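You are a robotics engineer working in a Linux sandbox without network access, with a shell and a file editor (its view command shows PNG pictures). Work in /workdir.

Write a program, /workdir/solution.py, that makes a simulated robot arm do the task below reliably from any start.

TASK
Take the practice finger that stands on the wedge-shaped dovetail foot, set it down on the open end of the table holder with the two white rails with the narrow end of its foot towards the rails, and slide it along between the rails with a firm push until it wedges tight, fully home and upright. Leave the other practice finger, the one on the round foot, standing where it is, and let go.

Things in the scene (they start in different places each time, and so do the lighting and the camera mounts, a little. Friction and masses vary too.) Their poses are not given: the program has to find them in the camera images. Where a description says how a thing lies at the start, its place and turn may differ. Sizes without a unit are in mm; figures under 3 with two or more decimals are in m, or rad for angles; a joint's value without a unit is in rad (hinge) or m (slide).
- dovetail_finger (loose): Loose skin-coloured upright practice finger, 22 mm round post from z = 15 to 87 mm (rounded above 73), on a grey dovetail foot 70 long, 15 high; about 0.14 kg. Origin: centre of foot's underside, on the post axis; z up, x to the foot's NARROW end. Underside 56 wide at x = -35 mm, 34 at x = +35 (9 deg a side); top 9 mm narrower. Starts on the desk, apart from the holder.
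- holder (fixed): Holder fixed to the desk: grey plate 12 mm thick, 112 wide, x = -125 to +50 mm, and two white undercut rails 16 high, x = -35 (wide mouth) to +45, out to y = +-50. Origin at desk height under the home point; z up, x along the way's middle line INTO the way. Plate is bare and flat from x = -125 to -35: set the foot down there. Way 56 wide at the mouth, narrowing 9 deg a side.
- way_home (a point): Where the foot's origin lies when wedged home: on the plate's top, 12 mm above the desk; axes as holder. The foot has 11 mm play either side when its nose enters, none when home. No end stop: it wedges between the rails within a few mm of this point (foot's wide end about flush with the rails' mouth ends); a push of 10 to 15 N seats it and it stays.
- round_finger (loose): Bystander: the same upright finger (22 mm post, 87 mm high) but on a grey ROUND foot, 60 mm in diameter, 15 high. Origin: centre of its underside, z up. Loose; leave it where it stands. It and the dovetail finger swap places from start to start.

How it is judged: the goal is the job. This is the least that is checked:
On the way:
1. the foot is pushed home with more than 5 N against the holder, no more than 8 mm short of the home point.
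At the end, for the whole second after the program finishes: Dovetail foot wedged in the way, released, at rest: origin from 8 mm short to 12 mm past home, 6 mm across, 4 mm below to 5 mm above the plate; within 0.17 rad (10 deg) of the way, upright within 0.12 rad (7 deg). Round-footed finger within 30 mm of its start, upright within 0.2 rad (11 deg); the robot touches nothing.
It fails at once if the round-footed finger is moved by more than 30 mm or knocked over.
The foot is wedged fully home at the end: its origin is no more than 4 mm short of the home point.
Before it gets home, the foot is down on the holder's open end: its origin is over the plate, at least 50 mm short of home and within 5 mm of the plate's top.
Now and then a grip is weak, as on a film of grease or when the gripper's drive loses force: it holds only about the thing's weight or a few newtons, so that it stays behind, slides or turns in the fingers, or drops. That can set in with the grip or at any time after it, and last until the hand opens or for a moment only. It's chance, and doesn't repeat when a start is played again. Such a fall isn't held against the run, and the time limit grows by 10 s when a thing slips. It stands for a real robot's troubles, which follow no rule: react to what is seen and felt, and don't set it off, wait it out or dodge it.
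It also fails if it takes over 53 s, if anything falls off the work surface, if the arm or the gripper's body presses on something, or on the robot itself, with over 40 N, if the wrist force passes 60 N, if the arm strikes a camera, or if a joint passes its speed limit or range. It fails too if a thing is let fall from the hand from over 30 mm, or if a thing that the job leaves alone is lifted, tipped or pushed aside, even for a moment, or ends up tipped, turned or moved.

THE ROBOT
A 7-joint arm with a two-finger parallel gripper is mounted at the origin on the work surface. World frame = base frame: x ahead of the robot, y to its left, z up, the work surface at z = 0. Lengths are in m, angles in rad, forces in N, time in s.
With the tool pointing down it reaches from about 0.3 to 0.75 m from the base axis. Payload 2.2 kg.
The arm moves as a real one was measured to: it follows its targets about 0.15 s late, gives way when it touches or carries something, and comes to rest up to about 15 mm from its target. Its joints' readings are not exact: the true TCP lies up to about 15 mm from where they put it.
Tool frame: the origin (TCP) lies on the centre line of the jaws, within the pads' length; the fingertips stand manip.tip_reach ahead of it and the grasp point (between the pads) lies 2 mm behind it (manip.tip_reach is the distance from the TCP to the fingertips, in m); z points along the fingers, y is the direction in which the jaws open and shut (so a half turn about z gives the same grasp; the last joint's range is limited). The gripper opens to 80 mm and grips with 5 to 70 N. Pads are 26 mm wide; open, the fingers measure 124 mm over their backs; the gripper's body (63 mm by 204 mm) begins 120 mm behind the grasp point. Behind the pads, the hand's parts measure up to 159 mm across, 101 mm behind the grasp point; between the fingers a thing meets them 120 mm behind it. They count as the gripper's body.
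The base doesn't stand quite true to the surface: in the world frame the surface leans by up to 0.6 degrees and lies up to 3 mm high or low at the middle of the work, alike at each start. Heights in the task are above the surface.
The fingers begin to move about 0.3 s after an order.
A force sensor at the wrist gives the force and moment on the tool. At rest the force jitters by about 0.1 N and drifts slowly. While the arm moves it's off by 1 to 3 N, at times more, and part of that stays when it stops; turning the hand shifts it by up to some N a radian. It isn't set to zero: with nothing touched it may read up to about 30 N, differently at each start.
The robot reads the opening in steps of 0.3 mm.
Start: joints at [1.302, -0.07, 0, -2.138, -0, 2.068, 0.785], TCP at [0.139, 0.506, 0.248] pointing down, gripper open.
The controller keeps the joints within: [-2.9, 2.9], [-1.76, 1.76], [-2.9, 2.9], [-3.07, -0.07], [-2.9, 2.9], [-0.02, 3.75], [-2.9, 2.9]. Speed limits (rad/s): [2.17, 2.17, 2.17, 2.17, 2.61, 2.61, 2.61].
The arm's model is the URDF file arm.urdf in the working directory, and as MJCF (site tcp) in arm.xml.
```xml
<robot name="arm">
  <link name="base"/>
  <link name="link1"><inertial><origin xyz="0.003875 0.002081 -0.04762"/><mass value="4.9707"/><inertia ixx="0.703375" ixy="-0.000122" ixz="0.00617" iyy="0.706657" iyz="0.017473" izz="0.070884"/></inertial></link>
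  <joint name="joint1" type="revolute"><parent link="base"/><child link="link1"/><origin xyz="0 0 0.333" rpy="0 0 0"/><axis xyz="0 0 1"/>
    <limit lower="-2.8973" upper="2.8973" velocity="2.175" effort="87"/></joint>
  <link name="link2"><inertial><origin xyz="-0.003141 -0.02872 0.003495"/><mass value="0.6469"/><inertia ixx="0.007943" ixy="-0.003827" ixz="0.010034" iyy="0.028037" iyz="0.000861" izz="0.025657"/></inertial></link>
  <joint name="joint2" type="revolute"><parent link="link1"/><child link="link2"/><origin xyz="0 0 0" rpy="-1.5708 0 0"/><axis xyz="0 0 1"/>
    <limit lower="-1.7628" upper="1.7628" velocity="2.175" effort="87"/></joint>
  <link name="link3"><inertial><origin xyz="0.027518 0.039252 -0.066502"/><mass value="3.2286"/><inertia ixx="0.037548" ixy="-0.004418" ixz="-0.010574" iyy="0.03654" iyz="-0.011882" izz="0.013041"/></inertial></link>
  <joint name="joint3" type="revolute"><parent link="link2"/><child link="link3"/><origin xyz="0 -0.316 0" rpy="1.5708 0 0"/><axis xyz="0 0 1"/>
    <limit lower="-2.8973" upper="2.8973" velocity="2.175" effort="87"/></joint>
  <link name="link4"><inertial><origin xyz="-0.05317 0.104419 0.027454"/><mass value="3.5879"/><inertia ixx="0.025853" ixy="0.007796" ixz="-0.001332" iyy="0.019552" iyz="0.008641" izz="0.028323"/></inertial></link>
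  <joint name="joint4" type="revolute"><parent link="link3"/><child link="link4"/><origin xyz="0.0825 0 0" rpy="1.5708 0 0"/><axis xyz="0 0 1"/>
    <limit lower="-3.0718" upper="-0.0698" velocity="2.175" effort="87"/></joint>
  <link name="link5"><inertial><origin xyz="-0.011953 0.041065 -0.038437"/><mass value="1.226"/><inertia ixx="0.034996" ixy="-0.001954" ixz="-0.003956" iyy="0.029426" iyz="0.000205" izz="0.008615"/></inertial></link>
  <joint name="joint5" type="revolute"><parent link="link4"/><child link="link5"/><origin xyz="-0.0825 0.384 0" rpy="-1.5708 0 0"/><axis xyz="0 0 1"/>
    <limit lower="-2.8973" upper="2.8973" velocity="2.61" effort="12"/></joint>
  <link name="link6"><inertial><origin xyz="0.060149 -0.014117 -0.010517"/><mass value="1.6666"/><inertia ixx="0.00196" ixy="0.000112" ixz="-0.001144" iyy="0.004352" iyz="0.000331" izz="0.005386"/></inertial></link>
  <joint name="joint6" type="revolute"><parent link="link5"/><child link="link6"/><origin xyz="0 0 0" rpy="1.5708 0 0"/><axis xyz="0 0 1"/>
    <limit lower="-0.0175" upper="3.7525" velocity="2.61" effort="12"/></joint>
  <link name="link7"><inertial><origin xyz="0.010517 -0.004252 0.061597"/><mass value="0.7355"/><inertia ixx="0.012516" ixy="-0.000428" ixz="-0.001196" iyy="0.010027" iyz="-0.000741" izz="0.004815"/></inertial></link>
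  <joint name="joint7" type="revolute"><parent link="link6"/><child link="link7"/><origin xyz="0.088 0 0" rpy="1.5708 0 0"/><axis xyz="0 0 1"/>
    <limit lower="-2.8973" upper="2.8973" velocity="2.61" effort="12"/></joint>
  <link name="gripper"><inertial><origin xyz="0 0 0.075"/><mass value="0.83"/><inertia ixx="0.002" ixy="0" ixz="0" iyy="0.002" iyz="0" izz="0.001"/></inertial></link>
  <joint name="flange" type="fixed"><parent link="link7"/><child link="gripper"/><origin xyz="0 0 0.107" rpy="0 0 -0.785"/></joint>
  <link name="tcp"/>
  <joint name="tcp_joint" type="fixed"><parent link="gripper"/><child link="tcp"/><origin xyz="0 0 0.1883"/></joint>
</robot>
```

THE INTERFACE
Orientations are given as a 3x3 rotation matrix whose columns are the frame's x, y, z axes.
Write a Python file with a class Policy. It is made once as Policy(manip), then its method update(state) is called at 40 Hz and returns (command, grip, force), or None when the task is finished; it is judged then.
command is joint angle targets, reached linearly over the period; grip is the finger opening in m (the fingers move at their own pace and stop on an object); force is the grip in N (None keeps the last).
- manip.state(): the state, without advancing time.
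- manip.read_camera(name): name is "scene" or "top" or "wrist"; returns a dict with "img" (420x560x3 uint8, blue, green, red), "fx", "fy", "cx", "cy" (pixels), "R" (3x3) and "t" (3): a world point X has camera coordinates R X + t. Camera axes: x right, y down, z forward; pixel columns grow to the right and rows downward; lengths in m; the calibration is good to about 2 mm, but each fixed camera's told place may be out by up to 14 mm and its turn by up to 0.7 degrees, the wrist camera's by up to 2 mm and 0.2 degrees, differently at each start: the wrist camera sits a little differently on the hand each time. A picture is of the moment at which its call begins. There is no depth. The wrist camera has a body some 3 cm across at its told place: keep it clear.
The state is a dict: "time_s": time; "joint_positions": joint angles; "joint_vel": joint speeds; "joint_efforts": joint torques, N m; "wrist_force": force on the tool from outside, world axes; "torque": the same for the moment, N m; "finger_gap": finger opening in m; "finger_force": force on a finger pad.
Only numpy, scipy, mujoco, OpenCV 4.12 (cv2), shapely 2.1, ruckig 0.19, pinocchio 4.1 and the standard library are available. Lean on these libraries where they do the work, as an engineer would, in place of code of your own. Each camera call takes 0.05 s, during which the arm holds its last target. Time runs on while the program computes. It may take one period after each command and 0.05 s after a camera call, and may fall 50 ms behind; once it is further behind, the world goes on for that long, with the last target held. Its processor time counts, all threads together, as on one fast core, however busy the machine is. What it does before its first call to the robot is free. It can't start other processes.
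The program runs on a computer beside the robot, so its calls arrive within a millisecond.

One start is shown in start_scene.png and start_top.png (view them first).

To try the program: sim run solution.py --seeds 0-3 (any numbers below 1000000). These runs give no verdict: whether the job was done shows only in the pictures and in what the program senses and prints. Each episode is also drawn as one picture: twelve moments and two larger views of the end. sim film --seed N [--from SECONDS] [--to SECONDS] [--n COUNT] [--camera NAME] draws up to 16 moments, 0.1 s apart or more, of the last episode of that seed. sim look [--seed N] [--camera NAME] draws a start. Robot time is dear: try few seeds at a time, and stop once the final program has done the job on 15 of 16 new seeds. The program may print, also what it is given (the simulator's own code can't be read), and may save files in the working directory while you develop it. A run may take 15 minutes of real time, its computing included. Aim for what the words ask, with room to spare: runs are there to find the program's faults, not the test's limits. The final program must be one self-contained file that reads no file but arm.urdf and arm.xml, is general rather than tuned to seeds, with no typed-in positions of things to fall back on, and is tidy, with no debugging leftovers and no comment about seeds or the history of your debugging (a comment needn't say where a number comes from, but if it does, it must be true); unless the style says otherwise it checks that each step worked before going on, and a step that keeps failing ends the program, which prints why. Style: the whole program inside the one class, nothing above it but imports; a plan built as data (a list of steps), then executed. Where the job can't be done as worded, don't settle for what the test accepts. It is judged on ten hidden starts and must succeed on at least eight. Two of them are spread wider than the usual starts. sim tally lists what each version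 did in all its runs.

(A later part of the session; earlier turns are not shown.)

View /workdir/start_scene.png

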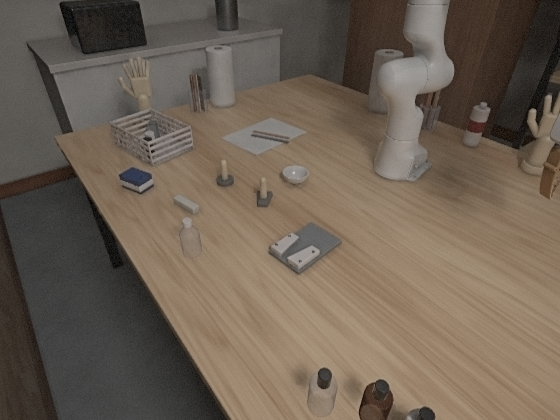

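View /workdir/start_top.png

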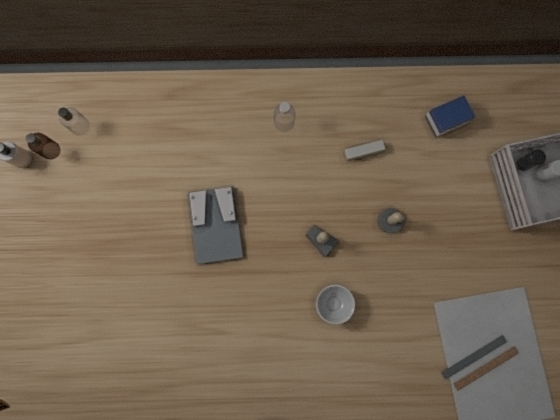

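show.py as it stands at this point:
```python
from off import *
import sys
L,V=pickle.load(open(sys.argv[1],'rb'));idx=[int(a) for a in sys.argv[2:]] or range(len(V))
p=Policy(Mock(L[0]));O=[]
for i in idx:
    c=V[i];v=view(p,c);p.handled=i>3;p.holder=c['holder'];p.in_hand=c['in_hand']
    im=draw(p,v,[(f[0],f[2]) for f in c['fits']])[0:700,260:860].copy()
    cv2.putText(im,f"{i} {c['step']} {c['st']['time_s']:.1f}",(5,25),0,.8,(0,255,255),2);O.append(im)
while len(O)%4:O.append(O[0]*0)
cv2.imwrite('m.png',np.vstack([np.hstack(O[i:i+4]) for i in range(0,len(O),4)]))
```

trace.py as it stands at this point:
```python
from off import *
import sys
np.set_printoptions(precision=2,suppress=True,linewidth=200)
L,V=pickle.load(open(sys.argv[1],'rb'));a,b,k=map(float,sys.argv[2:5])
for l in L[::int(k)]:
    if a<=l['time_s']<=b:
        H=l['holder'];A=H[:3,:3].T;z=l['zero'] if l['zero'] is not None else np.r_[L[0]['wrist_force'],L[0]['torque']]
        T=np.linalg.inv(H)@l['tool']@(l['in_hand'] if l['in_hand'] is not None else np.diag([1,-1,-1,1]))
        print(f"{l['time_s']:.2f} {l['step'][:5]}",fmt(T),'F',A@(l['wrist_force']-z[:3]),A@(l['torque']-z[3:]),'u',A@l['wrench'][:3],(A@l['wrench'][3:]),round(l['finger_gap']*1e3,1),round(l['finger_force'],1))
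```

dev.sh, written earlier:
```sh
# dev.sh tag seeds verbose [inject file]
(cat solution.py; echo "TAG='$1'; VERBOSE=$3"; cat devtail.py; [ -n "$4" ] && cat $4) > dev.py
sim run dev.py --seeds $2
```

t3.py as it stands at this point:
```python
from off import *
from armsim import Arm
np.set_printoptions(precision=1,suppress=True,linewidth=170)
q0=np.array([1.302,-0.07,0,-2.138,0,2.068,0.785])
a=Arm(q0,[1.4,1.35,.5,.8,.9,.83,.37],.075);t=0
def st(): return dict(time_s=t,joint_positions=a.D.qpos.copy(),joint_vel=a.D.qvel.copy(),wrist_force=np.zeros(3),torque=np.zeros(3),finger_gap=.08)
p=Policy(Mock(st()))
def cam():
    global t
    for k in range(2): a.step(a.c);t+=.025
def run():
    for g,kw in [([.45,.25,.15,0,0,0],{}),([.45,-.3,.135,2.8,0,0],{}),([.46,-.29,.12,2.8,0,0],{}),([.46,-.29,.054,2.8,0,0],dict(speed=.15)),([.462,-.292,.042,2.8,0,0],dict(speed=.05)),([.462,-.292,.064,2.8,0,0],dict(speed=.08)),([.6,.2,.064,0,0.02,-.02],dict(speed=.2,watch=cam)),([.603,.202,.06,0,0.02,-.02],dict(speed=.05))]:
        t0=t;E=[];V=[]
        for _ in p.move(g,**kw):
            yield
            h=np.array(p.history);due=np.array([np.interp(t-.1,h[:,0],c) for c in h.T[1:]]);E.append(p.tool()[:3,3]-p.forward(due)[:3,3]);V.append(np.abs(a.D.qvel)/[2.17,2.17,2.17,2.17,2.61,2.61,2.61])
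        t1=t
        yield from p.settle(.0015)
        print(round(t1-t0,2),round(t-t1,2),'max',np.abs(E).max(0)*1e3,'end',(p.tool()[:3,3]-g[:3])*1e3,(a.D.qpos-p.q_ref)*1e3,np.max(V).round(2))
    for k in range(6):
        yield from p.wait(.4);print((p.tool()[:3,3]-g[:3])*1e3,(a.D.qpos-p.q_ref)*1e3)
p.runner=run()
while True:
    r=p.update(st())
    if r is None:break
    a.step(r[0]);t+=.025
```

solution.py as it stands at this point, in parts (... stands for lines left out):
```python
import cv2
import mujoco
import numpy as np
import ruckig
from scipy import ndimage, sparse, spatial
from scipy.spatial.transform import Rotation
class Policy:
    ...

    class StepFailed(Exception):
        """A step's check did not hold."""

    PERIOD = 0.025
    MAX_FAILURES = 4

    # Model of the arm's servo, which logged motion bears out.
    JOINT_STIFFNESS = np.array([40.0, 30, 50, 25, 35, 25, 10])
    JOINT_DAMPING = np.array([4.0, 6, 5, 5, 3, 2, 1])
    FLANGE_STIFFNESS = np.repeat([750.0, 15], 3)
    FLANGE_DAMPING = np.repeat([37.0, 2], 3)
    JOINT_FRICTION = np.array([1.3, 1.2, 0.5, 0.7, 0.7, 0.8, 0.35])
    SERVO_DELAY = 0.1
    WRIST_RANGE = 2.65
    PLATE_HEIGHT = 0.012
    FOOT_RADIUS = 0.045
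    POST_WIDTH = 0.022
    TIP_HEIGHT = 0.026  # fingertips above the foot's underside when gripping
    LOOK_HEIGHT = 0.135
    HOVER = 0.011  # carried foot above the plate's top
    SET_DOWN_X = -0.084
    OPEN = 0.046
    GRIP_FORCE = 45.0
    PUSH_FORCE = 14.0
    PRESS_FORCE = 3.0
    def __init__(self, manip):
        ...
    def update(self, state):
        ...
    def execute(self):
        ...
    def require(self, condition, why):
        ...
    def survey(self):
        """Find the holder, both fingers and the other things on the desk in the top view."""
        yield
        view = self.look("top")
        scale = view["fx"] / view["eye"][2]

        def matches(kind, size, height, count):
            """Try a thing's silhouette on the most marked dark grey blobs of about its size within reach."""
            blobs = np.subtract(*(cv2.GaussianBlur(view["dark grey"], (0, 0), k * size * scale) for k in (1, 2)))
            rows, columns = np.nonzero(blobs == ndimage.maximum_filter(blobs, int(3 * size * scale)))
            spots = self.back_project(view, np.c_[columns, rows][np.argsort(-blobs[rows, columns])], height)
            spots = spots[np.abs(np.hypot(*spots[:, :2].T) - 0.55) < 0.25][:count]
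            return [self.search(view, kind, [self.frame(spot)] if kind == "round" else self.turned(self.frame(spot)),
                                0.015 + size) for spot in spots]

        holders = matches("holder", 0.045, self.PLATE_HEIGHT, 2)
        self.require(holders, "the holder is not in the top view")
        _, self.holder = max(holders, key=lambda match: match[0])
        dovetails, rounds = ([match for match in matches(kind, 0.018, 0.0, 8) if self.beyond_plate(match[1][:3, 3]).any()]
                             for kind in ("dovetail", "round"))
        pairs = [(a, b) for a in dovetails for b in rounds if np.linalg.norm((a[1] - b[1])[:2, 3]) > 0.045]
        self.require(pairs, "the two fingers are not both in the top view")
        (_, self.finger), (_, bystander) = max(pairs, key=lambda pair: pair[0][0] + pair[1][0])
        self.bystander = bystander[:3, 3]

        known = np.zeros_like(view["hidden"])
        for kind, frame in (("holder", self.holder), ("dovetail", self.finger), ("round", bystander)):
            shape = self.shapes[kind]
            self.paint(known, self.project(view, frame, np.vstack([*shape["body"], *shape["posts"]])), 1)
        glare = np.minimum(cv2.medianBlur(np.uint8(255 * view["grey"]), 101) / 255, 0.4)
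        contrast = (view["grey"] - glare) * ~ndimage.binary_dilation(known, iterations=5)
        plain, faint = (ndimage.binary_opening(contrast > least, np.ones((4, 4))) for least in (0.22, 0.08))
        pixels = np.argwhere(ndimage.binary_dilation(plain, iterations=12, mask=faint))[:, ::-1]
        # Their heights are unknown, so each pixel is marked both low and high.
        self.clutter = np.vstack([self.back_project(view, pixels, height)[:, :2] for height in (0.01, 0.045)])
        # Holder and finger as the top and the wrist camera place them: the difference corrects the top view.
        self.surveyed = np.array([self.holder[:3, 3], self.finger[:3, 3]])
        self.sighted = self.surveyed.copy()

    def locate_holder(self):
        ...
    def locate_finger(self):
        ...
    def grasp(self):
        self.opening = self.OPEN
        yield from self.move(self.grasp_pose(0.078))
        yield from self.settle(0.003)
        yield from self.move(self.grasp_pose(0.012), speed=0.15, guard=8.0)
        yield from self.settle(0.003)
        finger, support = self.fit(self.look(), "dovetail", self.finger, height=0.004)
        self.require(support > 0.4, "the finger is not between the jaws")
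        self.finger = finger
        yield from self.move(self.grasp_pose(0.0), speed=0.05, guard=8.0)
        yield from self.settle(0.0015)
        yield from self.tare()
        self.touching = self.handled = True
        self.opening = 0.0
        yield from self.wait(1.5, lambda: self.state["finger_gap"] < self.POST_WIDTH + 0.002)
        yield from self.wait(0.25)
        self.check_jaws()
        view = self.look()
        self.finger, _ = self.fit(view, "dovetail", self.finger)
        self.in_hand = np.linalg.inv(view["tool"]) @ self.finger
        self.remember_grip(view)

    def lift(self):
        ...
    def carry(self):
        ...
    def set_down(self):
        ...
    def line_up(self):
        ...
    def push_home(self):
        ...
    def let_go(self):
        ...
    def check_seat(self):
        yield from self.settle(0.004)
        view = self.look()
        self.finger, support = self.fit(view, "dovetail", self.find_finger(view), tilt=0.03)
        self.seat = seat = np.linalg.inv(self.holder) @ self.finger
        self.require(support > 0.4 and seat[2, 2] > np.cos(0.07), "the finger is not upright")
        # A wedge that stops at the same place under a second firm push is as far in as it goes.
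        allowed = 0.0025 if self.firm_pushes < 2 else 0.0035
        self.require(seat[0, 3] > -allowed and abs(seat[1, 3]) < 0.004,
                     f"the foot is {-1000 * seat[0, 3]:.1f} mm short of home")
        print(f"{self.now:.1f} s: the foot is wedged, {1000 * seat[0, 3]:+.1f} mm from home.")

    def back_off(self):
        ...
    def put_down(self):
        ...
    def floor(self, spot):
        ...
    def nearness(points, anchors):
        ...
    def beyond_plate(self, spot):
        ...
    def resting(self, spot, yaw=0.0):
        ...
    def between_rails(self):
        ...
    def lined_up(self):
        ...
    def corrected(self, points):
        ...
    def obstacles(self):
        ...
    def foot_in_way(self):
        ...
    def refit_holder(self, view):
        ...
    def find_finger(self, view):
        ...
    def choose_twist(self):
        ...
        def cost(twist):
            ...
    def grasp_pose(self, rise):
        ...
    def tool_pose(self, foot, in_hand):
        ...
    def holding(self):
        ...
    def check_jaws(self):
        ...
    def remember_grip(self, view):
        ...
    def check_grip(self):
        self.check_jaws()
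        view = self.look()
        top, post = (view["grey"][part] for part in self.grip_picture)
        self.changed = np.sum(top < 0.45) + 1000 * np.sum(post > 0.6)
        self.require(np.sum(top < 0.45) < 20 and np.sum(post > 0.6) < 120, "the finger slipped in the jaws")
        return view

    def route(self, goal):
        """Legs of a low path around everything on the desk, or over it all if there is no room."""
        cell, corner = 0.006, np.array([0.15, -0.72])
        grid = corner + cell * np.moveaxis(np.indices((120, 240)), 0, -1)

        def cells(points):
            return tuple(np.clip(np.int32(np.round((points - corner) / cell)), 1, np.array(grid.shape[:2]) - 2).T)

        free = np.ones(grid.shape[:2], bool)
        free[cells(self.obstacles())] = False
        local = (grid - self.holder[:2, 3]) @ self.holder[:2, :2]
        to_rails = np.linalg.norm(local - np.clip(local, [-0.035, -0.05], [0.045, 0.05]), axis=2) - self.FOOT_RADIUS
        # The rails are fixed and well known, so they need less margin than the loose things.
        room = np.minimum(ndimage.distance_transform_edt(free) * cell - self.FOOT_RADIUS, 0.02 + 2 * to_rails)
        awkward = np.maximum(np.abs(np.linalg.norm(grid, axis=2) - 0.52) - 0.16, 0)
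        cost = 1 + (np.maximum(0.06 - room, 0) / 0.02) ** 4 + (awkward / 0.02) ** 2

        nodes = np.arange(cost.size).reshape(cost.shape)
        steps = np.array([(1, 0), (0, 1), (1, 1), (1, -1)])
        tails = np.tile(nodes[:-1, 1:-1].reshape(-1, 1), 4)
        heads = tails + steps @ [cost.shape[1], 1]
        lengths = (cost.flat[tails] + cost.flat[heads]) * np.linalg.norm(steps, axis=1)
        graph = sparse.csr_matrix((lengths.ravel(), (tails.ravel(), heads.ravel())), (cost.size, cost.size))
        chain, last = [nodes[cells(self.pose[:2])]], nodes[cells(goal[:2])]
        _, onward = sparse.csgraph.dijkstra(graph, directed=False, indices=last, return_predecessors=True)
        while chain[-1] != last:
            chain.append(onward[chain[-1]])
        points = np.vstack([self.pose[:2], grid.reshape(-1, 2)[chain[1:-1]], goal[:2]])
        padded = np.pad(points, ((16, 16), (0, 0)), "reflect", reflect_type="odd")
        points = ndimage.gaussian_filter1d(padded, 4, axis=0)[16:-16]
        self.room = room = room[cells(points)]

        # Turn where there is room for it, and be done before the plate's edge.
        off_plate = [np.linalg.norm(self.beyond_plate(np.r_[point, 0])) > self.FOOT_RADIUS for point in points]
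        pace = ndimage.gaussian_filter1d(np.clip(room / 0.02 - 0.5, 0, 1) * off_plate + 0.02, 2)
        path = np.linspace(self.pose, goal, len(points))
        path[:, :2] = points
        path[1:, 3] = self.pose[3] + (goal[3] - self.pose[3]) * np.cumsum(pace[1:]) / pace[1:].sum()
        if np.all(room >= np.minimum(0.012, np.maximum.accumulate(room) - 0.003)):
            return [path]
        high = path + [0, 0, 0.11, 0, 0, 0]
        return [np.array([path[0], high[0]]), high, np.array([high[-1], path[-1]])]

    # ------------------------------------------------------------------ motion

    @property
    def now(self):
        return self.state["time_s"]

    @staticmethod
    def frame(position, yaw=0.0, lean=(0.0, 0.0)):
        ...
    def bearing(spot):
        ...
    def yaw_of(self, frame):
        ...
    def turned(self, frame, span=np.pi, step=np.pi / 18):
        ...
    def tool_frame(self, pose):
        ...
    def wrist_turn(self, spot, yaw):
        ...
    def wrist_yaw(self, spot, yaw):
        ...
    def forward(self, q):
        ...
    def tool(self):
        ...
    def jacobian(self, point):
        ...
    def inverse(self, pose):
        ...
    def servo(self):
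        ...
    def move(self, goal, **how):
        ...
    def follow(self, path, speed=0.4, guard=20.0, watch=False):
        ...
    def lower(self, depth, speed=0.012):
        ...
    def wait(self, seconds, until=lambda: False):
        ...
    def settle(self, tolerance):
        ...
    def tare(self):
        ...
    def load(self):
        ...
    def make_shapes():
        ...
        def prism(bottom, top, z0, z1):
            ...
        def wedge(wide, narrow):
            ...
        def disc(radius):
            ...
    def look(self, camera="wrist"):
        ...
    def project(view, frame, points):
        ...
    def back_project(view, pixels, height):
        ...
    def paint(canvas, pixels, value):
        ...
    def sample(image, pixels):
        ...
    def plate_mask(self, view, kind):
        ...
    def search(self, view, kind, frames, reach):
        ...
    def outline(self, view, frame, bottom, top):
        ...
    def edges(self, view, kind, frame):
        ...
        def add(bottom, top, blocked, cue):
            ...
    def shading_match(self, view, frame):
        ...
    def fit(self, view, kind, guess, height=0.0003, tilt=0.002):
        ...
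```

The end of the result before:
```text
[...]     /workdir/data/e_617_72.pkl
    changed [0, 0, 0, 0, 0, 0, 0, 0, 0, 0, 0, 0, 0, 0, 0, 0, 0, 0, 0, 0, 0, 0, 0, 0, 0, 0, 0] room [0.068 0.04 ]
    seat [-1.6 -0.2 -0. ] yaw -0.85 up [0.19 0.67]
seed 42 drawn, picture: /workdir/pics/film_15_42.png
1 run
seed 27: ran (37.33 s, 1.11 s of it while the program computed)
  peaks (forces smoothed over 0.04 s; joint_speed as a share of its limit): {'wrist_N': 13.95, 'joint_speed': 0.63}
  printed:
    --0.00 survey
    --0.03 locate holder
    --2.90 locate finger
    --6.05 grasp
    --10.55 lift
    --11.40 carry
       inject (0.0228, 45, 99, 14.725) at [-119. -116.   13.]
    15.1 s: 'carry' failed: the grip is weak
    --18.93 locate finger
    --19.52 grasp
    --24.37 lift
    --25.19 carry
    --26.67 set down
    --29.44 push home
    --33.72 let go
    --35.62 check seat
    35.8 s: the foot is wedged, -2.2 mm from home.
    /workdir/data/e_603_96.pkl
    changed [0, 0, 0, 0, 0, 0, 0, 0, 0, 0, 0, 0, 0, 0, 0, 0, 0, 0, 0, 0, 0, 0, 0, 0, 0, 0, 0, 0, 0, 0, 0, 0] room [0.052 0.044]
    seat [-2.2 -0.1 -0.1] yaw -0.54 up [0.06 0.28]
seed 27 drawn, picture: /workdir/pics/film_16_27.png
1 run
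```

```bash
cd /workdir; cat > idx.py <<'E'
import pickle,sys
L,V=pickle.load(open(sys.argv[1],'rb'));print(' '.join(str(i) for i,c in enumerate(V) if i>2 and (c['step'] in('locate finger','check seat') or (c['step']=='grasp' and i>6))))
E
python show.py data/e_617_72.pkl $(python idx.py data/e_617_72.pkl | cut -d' ' -f2-); cp m.png m1.png;python show.py data/e_603_96.pkl $(python idx.py data/e_603_96.pkl); python -c "
import cv2,numpy as np;cv2.imwrite('m.png',np.vstack([cv2.imread('m1.png'),cv2.imread('m.png')]))"; python trace.py data/e_603_96.pkl 14.9 18 5 | cut -c1-100; python trace.py data/e_603_96.pkl 26.5 34.5 5
```

View /workdir/m.png

```text
14.97 carry [-107.87  -84.93   11.16] yaw -0.03 up [-0.14, -0.08] F [-0.68 -3.   -2.13] [-0.25  0.16
15.15 carry [-101.67  -58.74   10.59] yaw 0.52 up [-0.0, -0.1] F [0.94 5.58 0.32] [ 0.93 -0.36  0.06
15.28 carry [-101.39  -63.59   10.15] yaw 0.21 up [0.06, -0.06] F [0.09 0.94 1.16] [ 0.2   0.08 -0.0
15.40 carry [-101.17  -72.72    9.57] yaw 0.02 up [0.16, -0.02] F [ 0.24 -1.65 -0.39] [-0.06  0.2  -
15.53 carry [-104.03  -77.4    10.14] yaw 0.72 up [0.25, -0.0] F [-0.28 -0.73 -1.25] [ 0.06  0.05 -0
15.65 carry [-106.94  -81.4    12.56] yaw 1.14 up [0.15, -0.03] F [-1.13 -0.7  -0.88] [ 0.1   0.1  -
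15.78 carry [-106.44  -89.45   14.16] yaw 1.10 up [-0.04, -0.06] F [-0.51 -0.14  0.26] [ 0.14  0.14 
15.90 carry [-103.81 -103.57   14.17] yaw 0.79 up [-0.19, -0.04] F [-0.47  0.44 -0.39] [ 0.16  0.05 
16.02 carry [-102.8  -115.35   13.86] yaw 0.64 up [-0.17, -0.01] F [ 0.52 -1.98  0.01] [-0.11  0.02 
16.15 carry [-103.51 -114.93   13.43] yaw 0.95 up [-0.11, 0.02] F [ 0.03 -2.22  0.16] [-0.22  0.   -
16.27 carry [-104.05 -112.33   13.02] yaw 1.36 up [-0.07, 0.06] F [0.4  0.24 0.28] [ 0.03 -0.04  0.0
16.40 carry [-104.22 -112.29    9.78] yaw 1.39 up [-0.01, 0.09] F [0.58 0.8  0.31] [ 0.07 -0.01 -0.0
16.52 carry [-103.96 -112.17    3.92] yaw 1.41 up [-0.02, 0.1] F [-0.21  0.45 -0.19] [ 0.11  0.01 -0
16.65 carry [-103.8  -112.03   -0.08] yaw 1.43 up [-0.03, 0.1] F [0.52 0.19 0.4 ] [0.1  0.02 0.  ] u
16.77 carry [-103.58 -111.95   -2.58] yaw 1.43 up [-0.06, 0.1] F [0.05 1.32 0.21] [ 0.09  0.01 -0.01
16.90 carry [-103.47 -111.88   -5.04] yaw 1.43 up [-0.08, 0.09] F [0.33 0.78 0.43] [ 0.09 -0.01 -0. 
17.02 carry [-103.53 -111.8    -8.07] yaw 1.44 up [-0.07, 0.1] F [0.62 0.48 0.11] [ 0.09 -0.   -0.01
17.15 carry [-103.62 -111.72  -11.39] yaw 1.44 up [-0.06, 0.09] F [ 0.36  1.02 -0.24] [ 0.1   0.01 -
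17.27 carry [-103.77 -111.7   -12.3 ] yaw 1.44 up [-0.04, 0.09] F [0.36 0.97 0.25] [ 0.11  0.05 -0.0
17.40 carry [-103.79 -111.7   -12.3 ] yaw 1.44 up [-0.03, 0.09] F [0.3  0.64 0.08] [ 0.1   0.03 -0.0
17.52 carry [-103.78 -111.7   -12.3 ] yaw 1.44 up [-0.04, 0.09] F [0.48 1.05 0.11] [ 0.09  0.02 -0.0
17.65 carry [-103.79 -111.69  -12.3 ] yaw 1.44 up [-0.04, 0.09] F [0.37 0.82 0.08] [ 0.14 -0.02 -0. 
17.77 carry [-103.78 -111.71  -12.3 ] yaw 1.44 up [-0.04, 0.09] F [0.43 0.96 0.08] [ 0.14 -0.01 -0. 
17.90 carry [-104.36 -110.68   30.24] yaw 1.16 up [-0.01, 0.04] F [0.34 1.01 0.02] [ 0.15  0.   -0.0
26.62 carry [-86.44   2.05   9.63] yaw 0.11 up [-0.52, -0.12] F [-0.08  0.18 -1.26] [ 0.1  -0.    0.02] u [0. 0. 0.] [0. 0. 0.] 19.4 45.0
26.79 set d [-84.63   1.09  10.18] yaw -0.03 up [-0.53, -0.08] F [-0.03 -0.49 -1.44] [-0.06 -0.02  0.01] u [0. 0. 0.] [0. 0. 0.] 19.4 45.0
26.92 set d [-84.45   0.45  10.16] yaw -0.10 up [-0.54, -0.07] F [-0.17 -0.11 -1.6 ] [0.02 0.03 0.01] u [0. 0. 0.] [0. 0. 0.] 19.4 45.0
27.04 set d [-84.49   0.46  10.12] yaw -0.10 up [-0.53, -0.07] F [ 0.29 -0.48 -1.31] [-0.04  0.01 -0.01] u [0. 0. 0.] [0. 0. 0.] 19.4 45.0
27.17 set d [-84.79   0.33   9.97] yaw -0.10 up [-0.51, -0.06] F [-0.21 -0.31 -1.4 ] [-0.05  0.02 -0.01] u [0. 0. 0.] [0. 0. 0.] 19.4 45.0
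27.29 set d [-85.69   0.04  10.12] yaw -0.10 up [-0.45, -0.04] F [ 0.15 -0.65 -1.52] [-0.02  0.01  0.  ] u [0. 0. 0.] [0. 0. 0.] 19.4 45.0
27.42 set d [-86.83  -0.33  11.22] yaw -0.10 up [-0.35, -0.01] F [ 0.15 -0.01 -1.46] [-0.03  0.03  0.01] u [0. 0. 0.] [0. 0. 0.] 19.4 45.0
27.59 set d [-89.84  -4.49  11.79] yaw -0.09 up [-0.1, 0.07] F [-0.21 -0.22 -1.39] [-0.01  0.    0.01] u [0. 0. 0.] [0. 0. 0.] 19.4 45.0
27.72 set d [-90.77  -4.27  11.39] yaw -0.09 up [-0.0, 0.08] F [ 0.07 -0.4  -1.8 ] [-0.06  0.05  0.01] u [0. 0. 0.] [0. 0. 0.] 19.4 45.0
27.84 set d [-90.93  -2.04  11.17] yaw -0.14 up [0.05, -0.07] F [ 0.39 -0.26 -1.28] [-0.07  0.05 -0.01] u [0. 0. 0.] [0. 0. 0.] 19.4 45.0
27.97 set d [-88.47   1.64  10.36] yaw -0.10 up [0.02, -0.23] F [ 0.46  1.12 -1.14] [ 0.05 -0.01  0.01] u [0. 0. 0.] [0. 0. 0.] 19.4 45.0
28.09 set d [-86.42   1.72   9.69] yaw -0.10 up [-0.01, -0.23] F [ 0.22 -0.13 -1.64] [ 0.02 -0.04 -0.01] u [0. 0. 0.] [0. 0. 0.] 19.4 45.0
28.22 set d [-86.     0.26   9.58] yaw -0.07 up [-0.0, -0.22] F [-0.18 -0.52 -1.59] [-0.04 -0.02 -0.  ] u [0. 0. 0.] [0. 0. 0.] 19.4 45.0
28.34 set d [-85.58  -0.51   9.6 ] yaw -0.10 up [-0.01, -0.22] F [-0.03 -0.43 -1.51] [-0.06  0.01  0.01] u [0. 0. 0.] [0. 0. 0.] 19.4 45.0
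28.47 set d [-84.56  -0.18   9.53] yaw -0.10 up [-0.05, -0.23] F [ 0.03 -0.4  -1.79] [-0.04  0.01  0.  ] u [0. 0. 0.] [0. 0. 0.] 19.4 45.0
28.59 set d [-83.5    0.17   8.81] yaw -0.10 up [-0.04, -0.23] F [ 0.1  -0.46 -1.13] [-0.05 -0.01  0.  ] u [0. 0. 0.] [0. 0. 0.] 19.4 45.0
28.72 set d [-83.66   0.16   7.28] yaw -0.10 up [0.09, -0.19] F [ 0.2  -0.55 -1.58] [-0.03 -0.01  0.03] u [0. 0. 0.] [0. 0. 0.] 19.4 45.0
28.84 set d [-84.22  -0.12   6.18] yaw -0.03 up [0.18, -0.11] F [-0.25 -0.61 -1.55] [-0.04  0.02  0.  ] u [0. 0. 0.] [0. 0. 0.] 19.4 45.0
28.97 set d [-83.89   0.01   6.39] yaw 0.15 up [0.12, -0.04] F [-0.16  0.24  0.34] [ 0.01 -0.01 -0.  ] u [0. 0. 0.] [0. 0. 0.] 19.4 45.0
29.09 set d [-84.1   -0.07   5.08] yaw 0.25 up [0.21, 0.04] F [ 0.27 -0.32  0.61] [-0.   -0.01 -0.  ] u [0. 0. 0.] [0. 0. 0.] 19.4 45.0
29.22 set d [-84.34  -0.13   2.54] yaw 0.28 up [0.32, 0.09] F [-0.12  0.04 -0.45] [ 0.   -0.03 -0.02] u [0. 0. 0.] [0. 0. 0.] 19.4 45.0
29.34 set d [-83.58   0.1    2.47] yaw 0.29 up [0.26, 0.08] F [-0.34 -0.07 -0.1 ] [-0.02  0.02 -0.01] u [0. 0. 0.] [0. 0. 0.] 19.4 45.0
29.52 push  [-83.49   0.19   2.62] yaw 0.28 up [0.34, 0.16] F [0.2  0.05 0.34] [-0.   -0.02 -0.01] u [-0.   -0.   -0.34] [-0.  0. -0.] 19.4 45.0
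29.64 push  [-83.18   0.3    2.64] yaw 0.28 up [0.32, 0.16] F [-0.47 -0.16  0.2 ] [-0.05  0.06 -0.01] u [-0.   -0.05 -1.17] [-0.    0.   -0.01] 19.4 45.0
29.77 push  [-80.53   0.98   2.36] yaw 0.31 up [0.31, 0.16] F [-0.51  0.02  2.22] [0.02 0.12 0.02] u [-0.   -0.13 -1.48] [-0.    0.   -0.01] 19.4 45.0
29.89 push  [-76.69   0.74   2.3 ] yaw 0.40 up [0.36, 0.19] F [-0.31  0.68  1.92] [0.04 0.11 0.01] u [-0.   -0.06 -1.63] [-0.    0.   -0.01] 19.4 45.0
30.02 push  [-71.71   0.14   2.21] yaw 0.45 up [0.38, 0.21] F [-0.09 -0.25  1.72] [ 0.01  0.12 -0.01] u [-0.   -0.   -1.98] [-0.    0.   -0.01] 19.4 45.0
30.14 push  [-66.82   0.04   2.12] yaw 0.48 up [0.39, 0.22] F [-0.52 -0.54  2.39] [ 0.01  0.13 -0.  ] u [-0.   -0.09 -2.15] [-0.    0.   -0.01] 19.4 45.0
30.27 push  [-62.07   0.09   2.05] yaw 0.49 up [0.41, 0.24] F [0.03 0.5  3.4 ] [ 0.02  0.12 -0.01] u [-0.    0.07 -2.07] [-0.    0.   -0.02] 19.4 45.0
30.39 push  [-57.12   0.02   1.97] yaw 0.48 up [0.4, 0.25] F [-0.42 -0.22  2.34] [ 0.02  0.13 -0.01] u [-0.    0.06 -2.1 ] [-0.    0.   -0.02] 19.4 45.0
30.52 push  [-52.1    0.06   1.87] yaw 0.48 up [0.39, 0.25] F [-0.68 -0.47  2.93] [0.01 0.13 0.01] u [-0.    0.11 -2.3 ] [-0.    0.   -0.02] 19.4 45.0
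30.64 push  [-47.16  -0.01   1.76] yaw 0.48 up [0.4, 0.27] F [-0.01 -0.33  2.82] [ 0.02  0.13 -0.  ] u [-0.    0.03 -2.41] [-0.    0.   -0.02] 19.4 45.0
30.77 push  [-42.23  -0.1    1.7 ] yaw 0.48 up [0.4, 0.28] F [-0.52  0.72  2.36] [0.02 0.12 0.  ] u [ 0.    0.18 -2.42] [-0.    0.   -0.02] 19.4 45.0
30.89 push  [-37.28  -0.14   1.59] yaw 0.49 up [0.39, 0.29] F [-0.67 -0.14  3.59] [-0.    0.11 -0.02] u [-0.    0.28 -2.4 ] [-0.    0.   -0.03] 19.4 45.0
31.02 push  [-32.29  -0.04   1.5 ] yaw 0.48 up [0.38, 0.3] F [-0.62 -0.41  2.82] [ 0.01  0.11 -0.01] u [-0.    0.2  -2.45] [-0.    0.   -0.03] 19.4 45.0
31.14 push  [-27.33  -0.07   1.41] yaw 0.48 up [0.38, 0.31] F [-0.81  0.51  2.92] [0.02 0.12 0.01] u [-0.    0.29 -2.62] [-0.    0.   -0.03] 19.4 45.0
31.27 push  [-22.37  -0.21   1.33] yaw 0.47 up [0.38, 0.32] F [-0.72 -0.29  2.97] [ 0.02  0.11 -0.  ] u [-0.    0.22 -2.55] [-0.    0.   -0.03] 19.4 45.0
31.39 push  [-17.79  -0.25   1.25] yaw 0.46 up [0.39, 0.33] F [-0.82  0.45  3.16] [ 0.02  0.09 -0.  ] u [-0.    0.21 -2.62] [-0.    0.   -0.04] 19.4 45.0
31.52 push  [-14.12  -0.24   1.19] yaw 0.44 up [0.4, 0.34] F [-0.57 -0.12  3.01] [0.01 0.1  0.01] u [-0.    0.14 -2.63] [-0.    0.   -0.04] 19.4 45.0
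31.64 push  [-11.62  -0.49   1.2 ] yaw 0.38 up [0.48, 0.38] F [-1.42 -0.93  3.4 ] [-0.13  0.24 -0.  ] u [-0.   -0.01 -2.52] [-0.    0.   -0.04] 19.4 45.0
31.77 push  [-9.58 -0.86  1.21] yaw 0.31 up [0.55, 0.4] F [-1.29 -0.64  2.83] [-0.19  0.23 -0.01] u [-0.   -0.25 -2.54] [-0.    0.   -0.05] 19.4 45.0
31.89 push  [-7.85 -1.18  1.2 ] yaw 0.23 up [0.6, 0.43] F [-1.32 -0.9   3.13] [-0.22  0.27 -0.01] u [-0.   -0.53 -2.57] [-0.    0.   -0.06] 19.4 45.0
32.02 push  [-6.47 -1.46  1.2 ] yaw 0.17 up [0.64, 0.44] F [-1.59 -0.91  2.76] [-0.26  0.31  0.04] u [-0.   -0.82 -2.58] [-0.    0.   -0.04] 19.4 45.0
32.14 push  [-5.28 -1.71  1.17] yaw 0.13 up [0.67, 0.45] F [-1.21 -1.06  3.34] [-0.28  0.31  0.04] u [ 0.75 -1.18 -2.5 ] [-0.    0.   -0.01] 19.4 45.0
32.27 push  [-3.86 -1.98  1.18] yaw 0.12 up [0.63, 0.45] F [-1.81 -1.24  1.24] [-0.29  0.27  0.04] u [ 2.63 -1.56 -2.66] [0.   0.   0.02] 19.4 45.0
32.39 push  [-0.93 -2.55  1.12] yaw 0.11 up [0.48, 0.47] F [-1.48 -1.46  0.6 ] [-0.25  0.2   0.03] u [ 4.5  -2.1  -3.34] [ 0.   -0.    0.04] 19.4 45.0
32.52 push  [ 2.42 -3.13  0.96] yaw 0.11 up [0.32, 0.52] F [-6.78 -0.62  8.31] [ 0.04  2.14 -0.02] u [ 6.38 -2.33 -3.45] [ 0.   -0.    0.04] 19.4 45.0
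32.64 push  [ 2.44 -3.15  1.03] yaw 0.11 up [0.33, 0.52] F [-6.59 -0.61  3.57] [-0.08  1.86 -0.03] u [ 8.25 -2.51 -3.11] [ 0.   -0.    0.03] 19.4 45.0
32.77 push  [ 2.48 -3.15  1.04] yaw 0.12 up [0.32, 0.53] F [-7.1  -0.59  3.16] [-0.01  1.98 -0.03] u [10.13 -2.71 -2.96] [-0.   -0.    0.01] 19.4 45.0
32.89 push  [ 2.61 -3.17  1.13] yaw 0.13 up [0.31, 0.53] F [-8.   -0.15  1.88] [ 0.11  2.23 -0.03] u [12.   -2.8  -3.15] [-0.    0.   -0.02] 19.4 45.0
33.02 push  [ 2.78 -3.18  1.19] yaw 0.13 up [0.28, 0.53] F [-9.99 -0.07  2.24] [ 0.14  2.83 -0.03] u [13.74 -2.81 -3.48] [-0.    0.   -0.04] 19.4 45.0
33.14 push  [ 2.91 -3.19  1.22] yaw 0.12 up [0.26, 0.53] F [-11.91  -0.1    2.8 ] [ 0.15  3.38 -0.01] u [14.82 -2.85 -3.64] [-0.    0.   -0.06] 19.4 45.0
33.27 push  [ 3.01 -3.2   1.25] yaw 0.12 up [0.25, 0.52] F [-12.94  -0.15   2.81] [ 0.18  3.68 -0.04] u [15.37 -2.88 -3.7 ] [-0.    0.   -0.08] 19.4 45.0
33.39 push  [ 3.05 -3.21  1.26] yaw 0.12 up [0.24, 0.52] F [-13.42  -0.16   2.88] [ 0.17  3.82 -0.06] u [15.65 -2.89 -3.73] [ 0.    0.   -0.09] 19.4 45.0
33.52 push  [ 3.06 -3.2   1.25] yaw 0.12 up [0.24, 0.52] F [-13.63  -0.02   3.07] [ 0.18  3.91 -0.03] u [15.81 -2.92 -3.71] [-0.    0.   -0.11] 19.4 45.0
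33.64 push  [ 3.08 -3.21  1.26] yaw 0.12 up [0.24, 0.52] F [-13.75  -0.05   3.07] [ 0.19  3.97 -0.04] u [15.9  -2.92 -3.69] [-0.    0.   -0.13] 19.4 45.0
33.77 let g [ 3.09 -3.22  1.27] yaw 0.12 up [0.24, 0.52] F [-13.94   0.13   3.14] [ 0.22  4.   -0.02] u [13.02 -2.39 -3.02] [-0.    0.   -0.11] 19.4 45.0
33.89 let g [ 3.03 -3.21  1.24] yaw 0.12 up [0.24, 0.52] F [-13.58   0.16   3.58] [ 0.23  3.88 -0.02] u [ 5.79 -1.06 -1.34] [-0.    0.   -0.05] 19.4 45.0
34.02 let g [ 2.59 -3.11  1.03] yaw 0.14 up [0.29, 0.53] F [-8.69 -1.62  6.  ] [-0.34  2.48 -0.05] u [0. 0. 0.] [0. 0. 0.] 19.4 45.0
34.14 let g [ 2.27 -3.04  0.93] yaw 0.15 up [0.34, 0.54] F [-3.87 -2.37  4.41] [-0.54  1.04 -0.03] u [0. 0. 0.] [0. 0. 0.] 19.4 45.0
34.27 let g [ 2.26 -3.03  0.94] yaw 0.15 up [0.34, 0.54] F [-3.76 -2.41  4.39] [-0.57  1.05 -0.03] u [0. 0. 0.] [0. 0. 0.] 19.4 45.0
34.39 let g [ 2.23 -2.88  0.96] yaw 0.16 up [0.34, 0.53] F [ 0.65 -0.45  1.45] [-0.06 -0.14  0.  ] u [0. 0. 0.] [0. 0. 0.] 23.3 0.0
```

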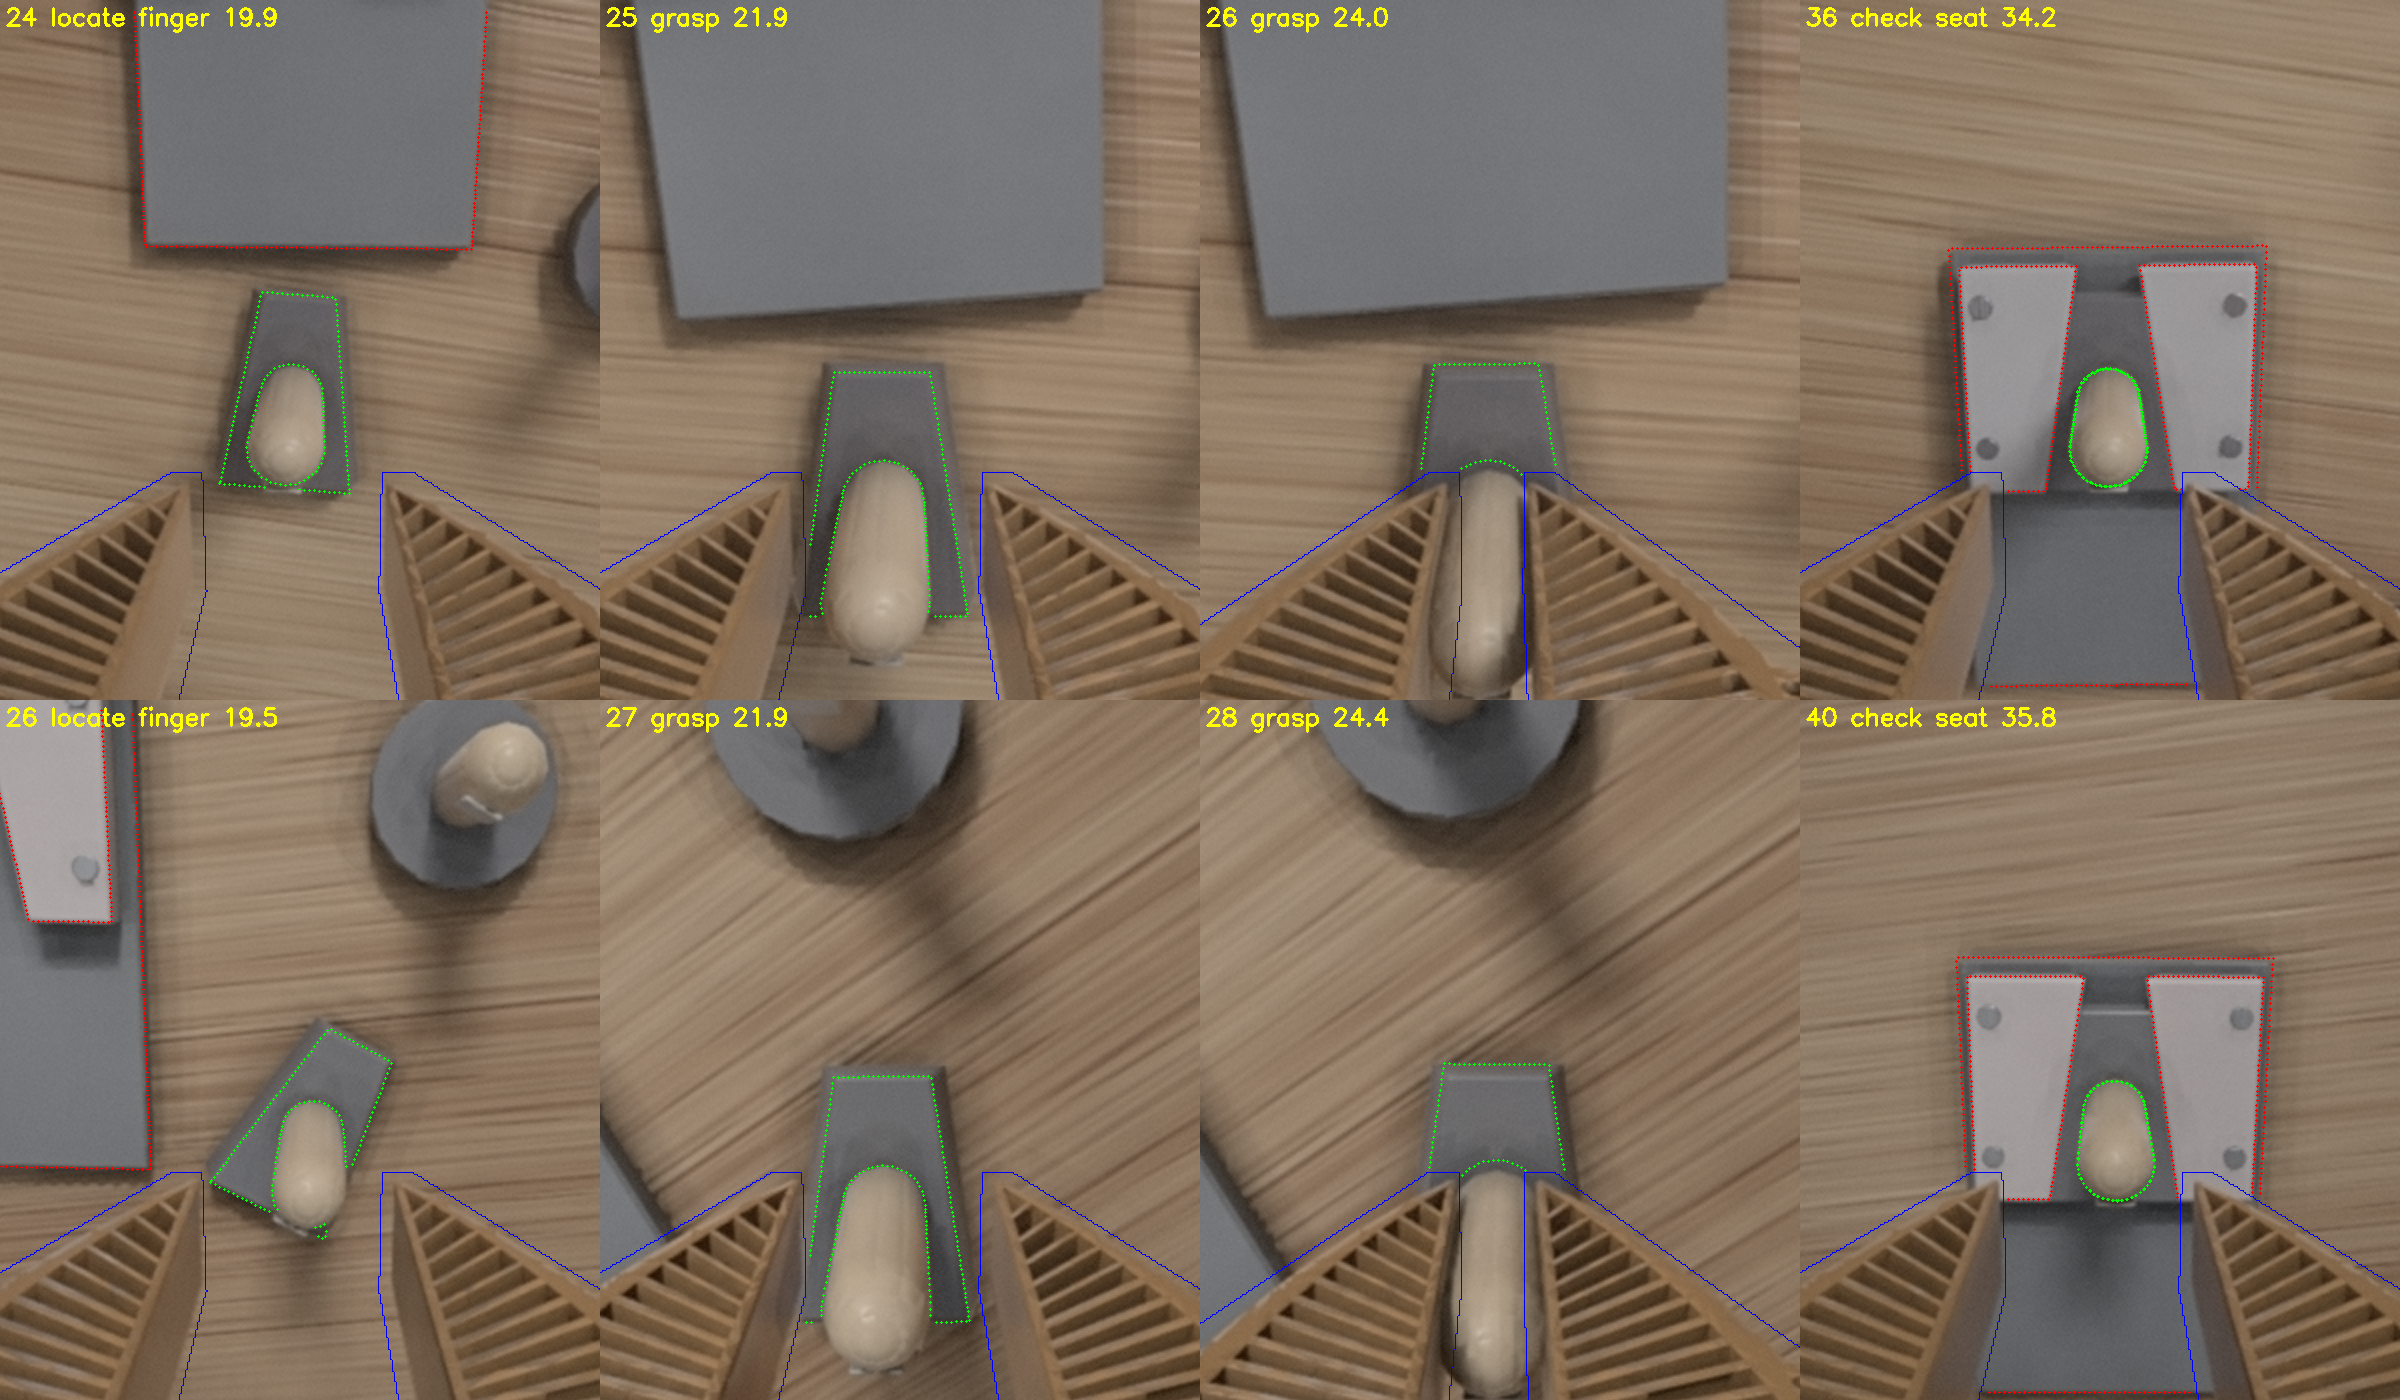

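```bash
cd /workdir; python - <<'E'
s=open('solution.py').read()
def rep(a,b):
    global s
    assert s.count(a)>=1,a
    s=s.replace(a,b)
def block(a,b,new):
    global s
    i=s.index(a);j=s.index(b,i);s=s[:i]+new+s[j:]
rep('''        self.finger, _ = self.fit(view, "dovetail", self.finger)
        self.in_hand = np.linalg.inv(view["tool"]) @ self.finger
''','''        to_hand = np.linalg.inv(view["tool"])
        self.in_hand = to_hand @ self.fit(view, "dovetail", self.finger)[0]
        # Closing cannot shift the post across the pads, and the open jaws showed that place better.
        self.in_hand[0, 3] = (to_hand @ self.finger)[0, 3]
        self.finger = view["tool"] @ self.in_hand
''')
rep("self.seat = seat =","seat =")
rep("allowed = 0.0025 if","allowed = 0.0028 if")
rep("        self.changed = np.sum(top < 0.45) + 1000 * np.sum(post > 0.6)\n","")
rep("self.room = room = room","room = room")
rep("self.PLATE_HEIGHT, 2)","self.PLATE_HEIGHT, 3)")
block("        # The rails are fixed","        cost = 1 +",'''        radius = np.linalg.norm(grid, axis=2)
        # Room around the foot: to loose things, to the rails (fixed, so less is needed) and to the ends of reach.
        room = np.min([ndimage.distance_transform_edt(free) * cell - self.FOOT_RADIUS, 0.02 + 2 * to_rails,
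                       radius - 0.27, 0.8 - radius], axis=0)
        awkward = np.maximum(np.abs(radius - 0.52) - 0.16, 0)
''')
block("        high = path +","    # ------------------------------------------------------------------ motion",'''        up = np.array([0, 0, 0.11, 0, 0, 0])
        corners = np.array([self.pose, self.pose + up, goal + up, goal])
        return [corners[i:i + 2] for i in range(3)]

''')
rep("# Model of the arm's servo, which logged motion bears out.","# Model of the arm's servo, checked against logged motion.")
open('solution.py','w').write(s)
E
cat > i4.py <<'E'
_route=Base.route
def route(s,goal):
    if not hasattr(s,'once'):
        s.once=1;c=s.clutter;s.clutter=np.vstack([c,np.c_[np.linspace(.1,.9,200),np.full(200,(s.pose[1]+goal[1])/2)]]);r=_route(s,goal);s.clutter=c;print('legs',len(r));return r
    return _route(s,goal)
Policy.route=route
def inject(s,r):
    if s.step=='set down' and not hasattr(s,'tw'):
        s.tw=1;s.in_hand=s.in_hand.copy();s.in_hand[1,3]+=.016
    return r
E
bash dev.sh f 29 1 i4.py
sed -i 's/for g,kw in \[.*\]:$/for g,kw in [([.71,.3,.15,-.6,0,0],{}),([.62,-.46,.135,2.7,0,0],{}),([.62,-.46,.045,2.7,0,0],dict(speed=.15)),([.3,-.05,.065,1.,0,0],dict(speed=.15)),([.74,.26,.058,0,0.02,-.02],dict(speed=.15)),([.74,.26,.15,0,0.02,-.02],dict(speed=.2)),([.36,-.2,.135,-2.3,0,0],{}),([.36,-.2,.135,2.9,0,0],{})]:/; s/np.max(V).round(2))/np.max(V).round(2),a.D.qpos)/' t3.py; python t3.py | head -8
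```

```text
seed 29: ran (39.61 s, 1.43 s of it while the program computed)
  peaks (forces smoothed over 0.04 s; joint_speed as a share of its limit): {'wrist_N': 17.41, 'joint_speed': 0.39}
  printed:
    --0.00 survey
    --0.03 locate holder
    --2.89 locate finger
    --5.09 grasp
    --9.62 lift
    --10.47 carry
    legs 3
    --17.40 set down
    --19.48 push home
    --22.80 let go
    --24.73 check seat
    24.9 s: 'check seat' failed: the foot is 70.5 mm short of home
    --24.95 locate finger
    --25.88 grasp
    --30.57 line up
    --31.62 push home
    --35.94 let go
    --37.87 check seat
    38.1 s: the foot is wedged, -3.0 mm from home.
    /workdir/data/f_542_175.pkl
    changed [-1, -1, -1, -1, -1, -1, -1, -1, -1, -1, -1, -1, -1, -1, -1, -1, -1, -1, -1, -1, -1, -1, -1, -1, -1, -1, -1, -1, -1, -1, -1, -1, -1, -1, -1, -1, -1, -1, -1, -1, -1, -1] room None
seed 29 drawn, picture: /workdir/pics/film_17_29.png
1 run
2.12 0.9 max [2.8 5.4 3.9] end [ 0.5 -1.3  0.2] [-0.5 -1.7 -1.5 -2.6 -0.   1.9  0.6] 0.69 [ 0.4  0.8 -0.  -1.  -0.   1.9  1.8]
3.3 0.85 max [5.5 7.6 3. ] end [0.1 0.1 0.4] [ 1.6 -1.3 -1.6 -1.2  0.   0.5  0.5] 0.66 [-0.6  0.9 -0.  -1.  -0.   1.9 -2.6]
1.1 0.23 max [3.6 1.6 2.9] end [ 0.8 -1.1  0.1] [ 1.5  0.5 -2.3  0.1  0.   4.9  1.5] 0.1 [-0.6  1.  -0.  -1.1 -0.   2.1 -2.6]
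3.98 0.15 max [1.3 3.6 1.4] end [ 0.4 -1.1  0.3] [-3.8  0.2  0.4  1.   0.   0.  -4.1] 0.48 [-0.2 -0.4  0.  -3.  -0.   2.6 -0.4]
4.1 0.27 max [2.2 6.6 1.7] end [-0.7  0.6 -0.9] [ 1.   0.1 -0.3 -2.1  1.1  1.4 -3.2] 0.46 [ 0.3  1.  -0.  -1.1  0.   2.   1.1]
1.07 0.17 max [1.1 1.4 1.4] end [ 0.2  0.1 -0.5] [-2.2  1.8  2.   1.7  2.   0.   0.3] 0.12 [ 0.3  0.9  0.  -1.   0.   1.9  1.1]
2.1 0.4 max [4.3 5.1 7.8] end [ 0.9 -0.3 -1. ] [ 0.5  4.2 -0.9  1.   2.3  4.1 -0.1] 0.88 [-0.5 -0.2 -0.  -2.6  0.   2.4  2.6]
3.85 0.17 max [0.8 0.5 1. ] end [-0.3  0.3  0.4] [ 0.4 -1.7 -0.2 -0.4 -0.1 -1.6  3.4] 0.62 [-0.5 -0.2 -0.  -2.6 -0.   2.4 -2.6]
```

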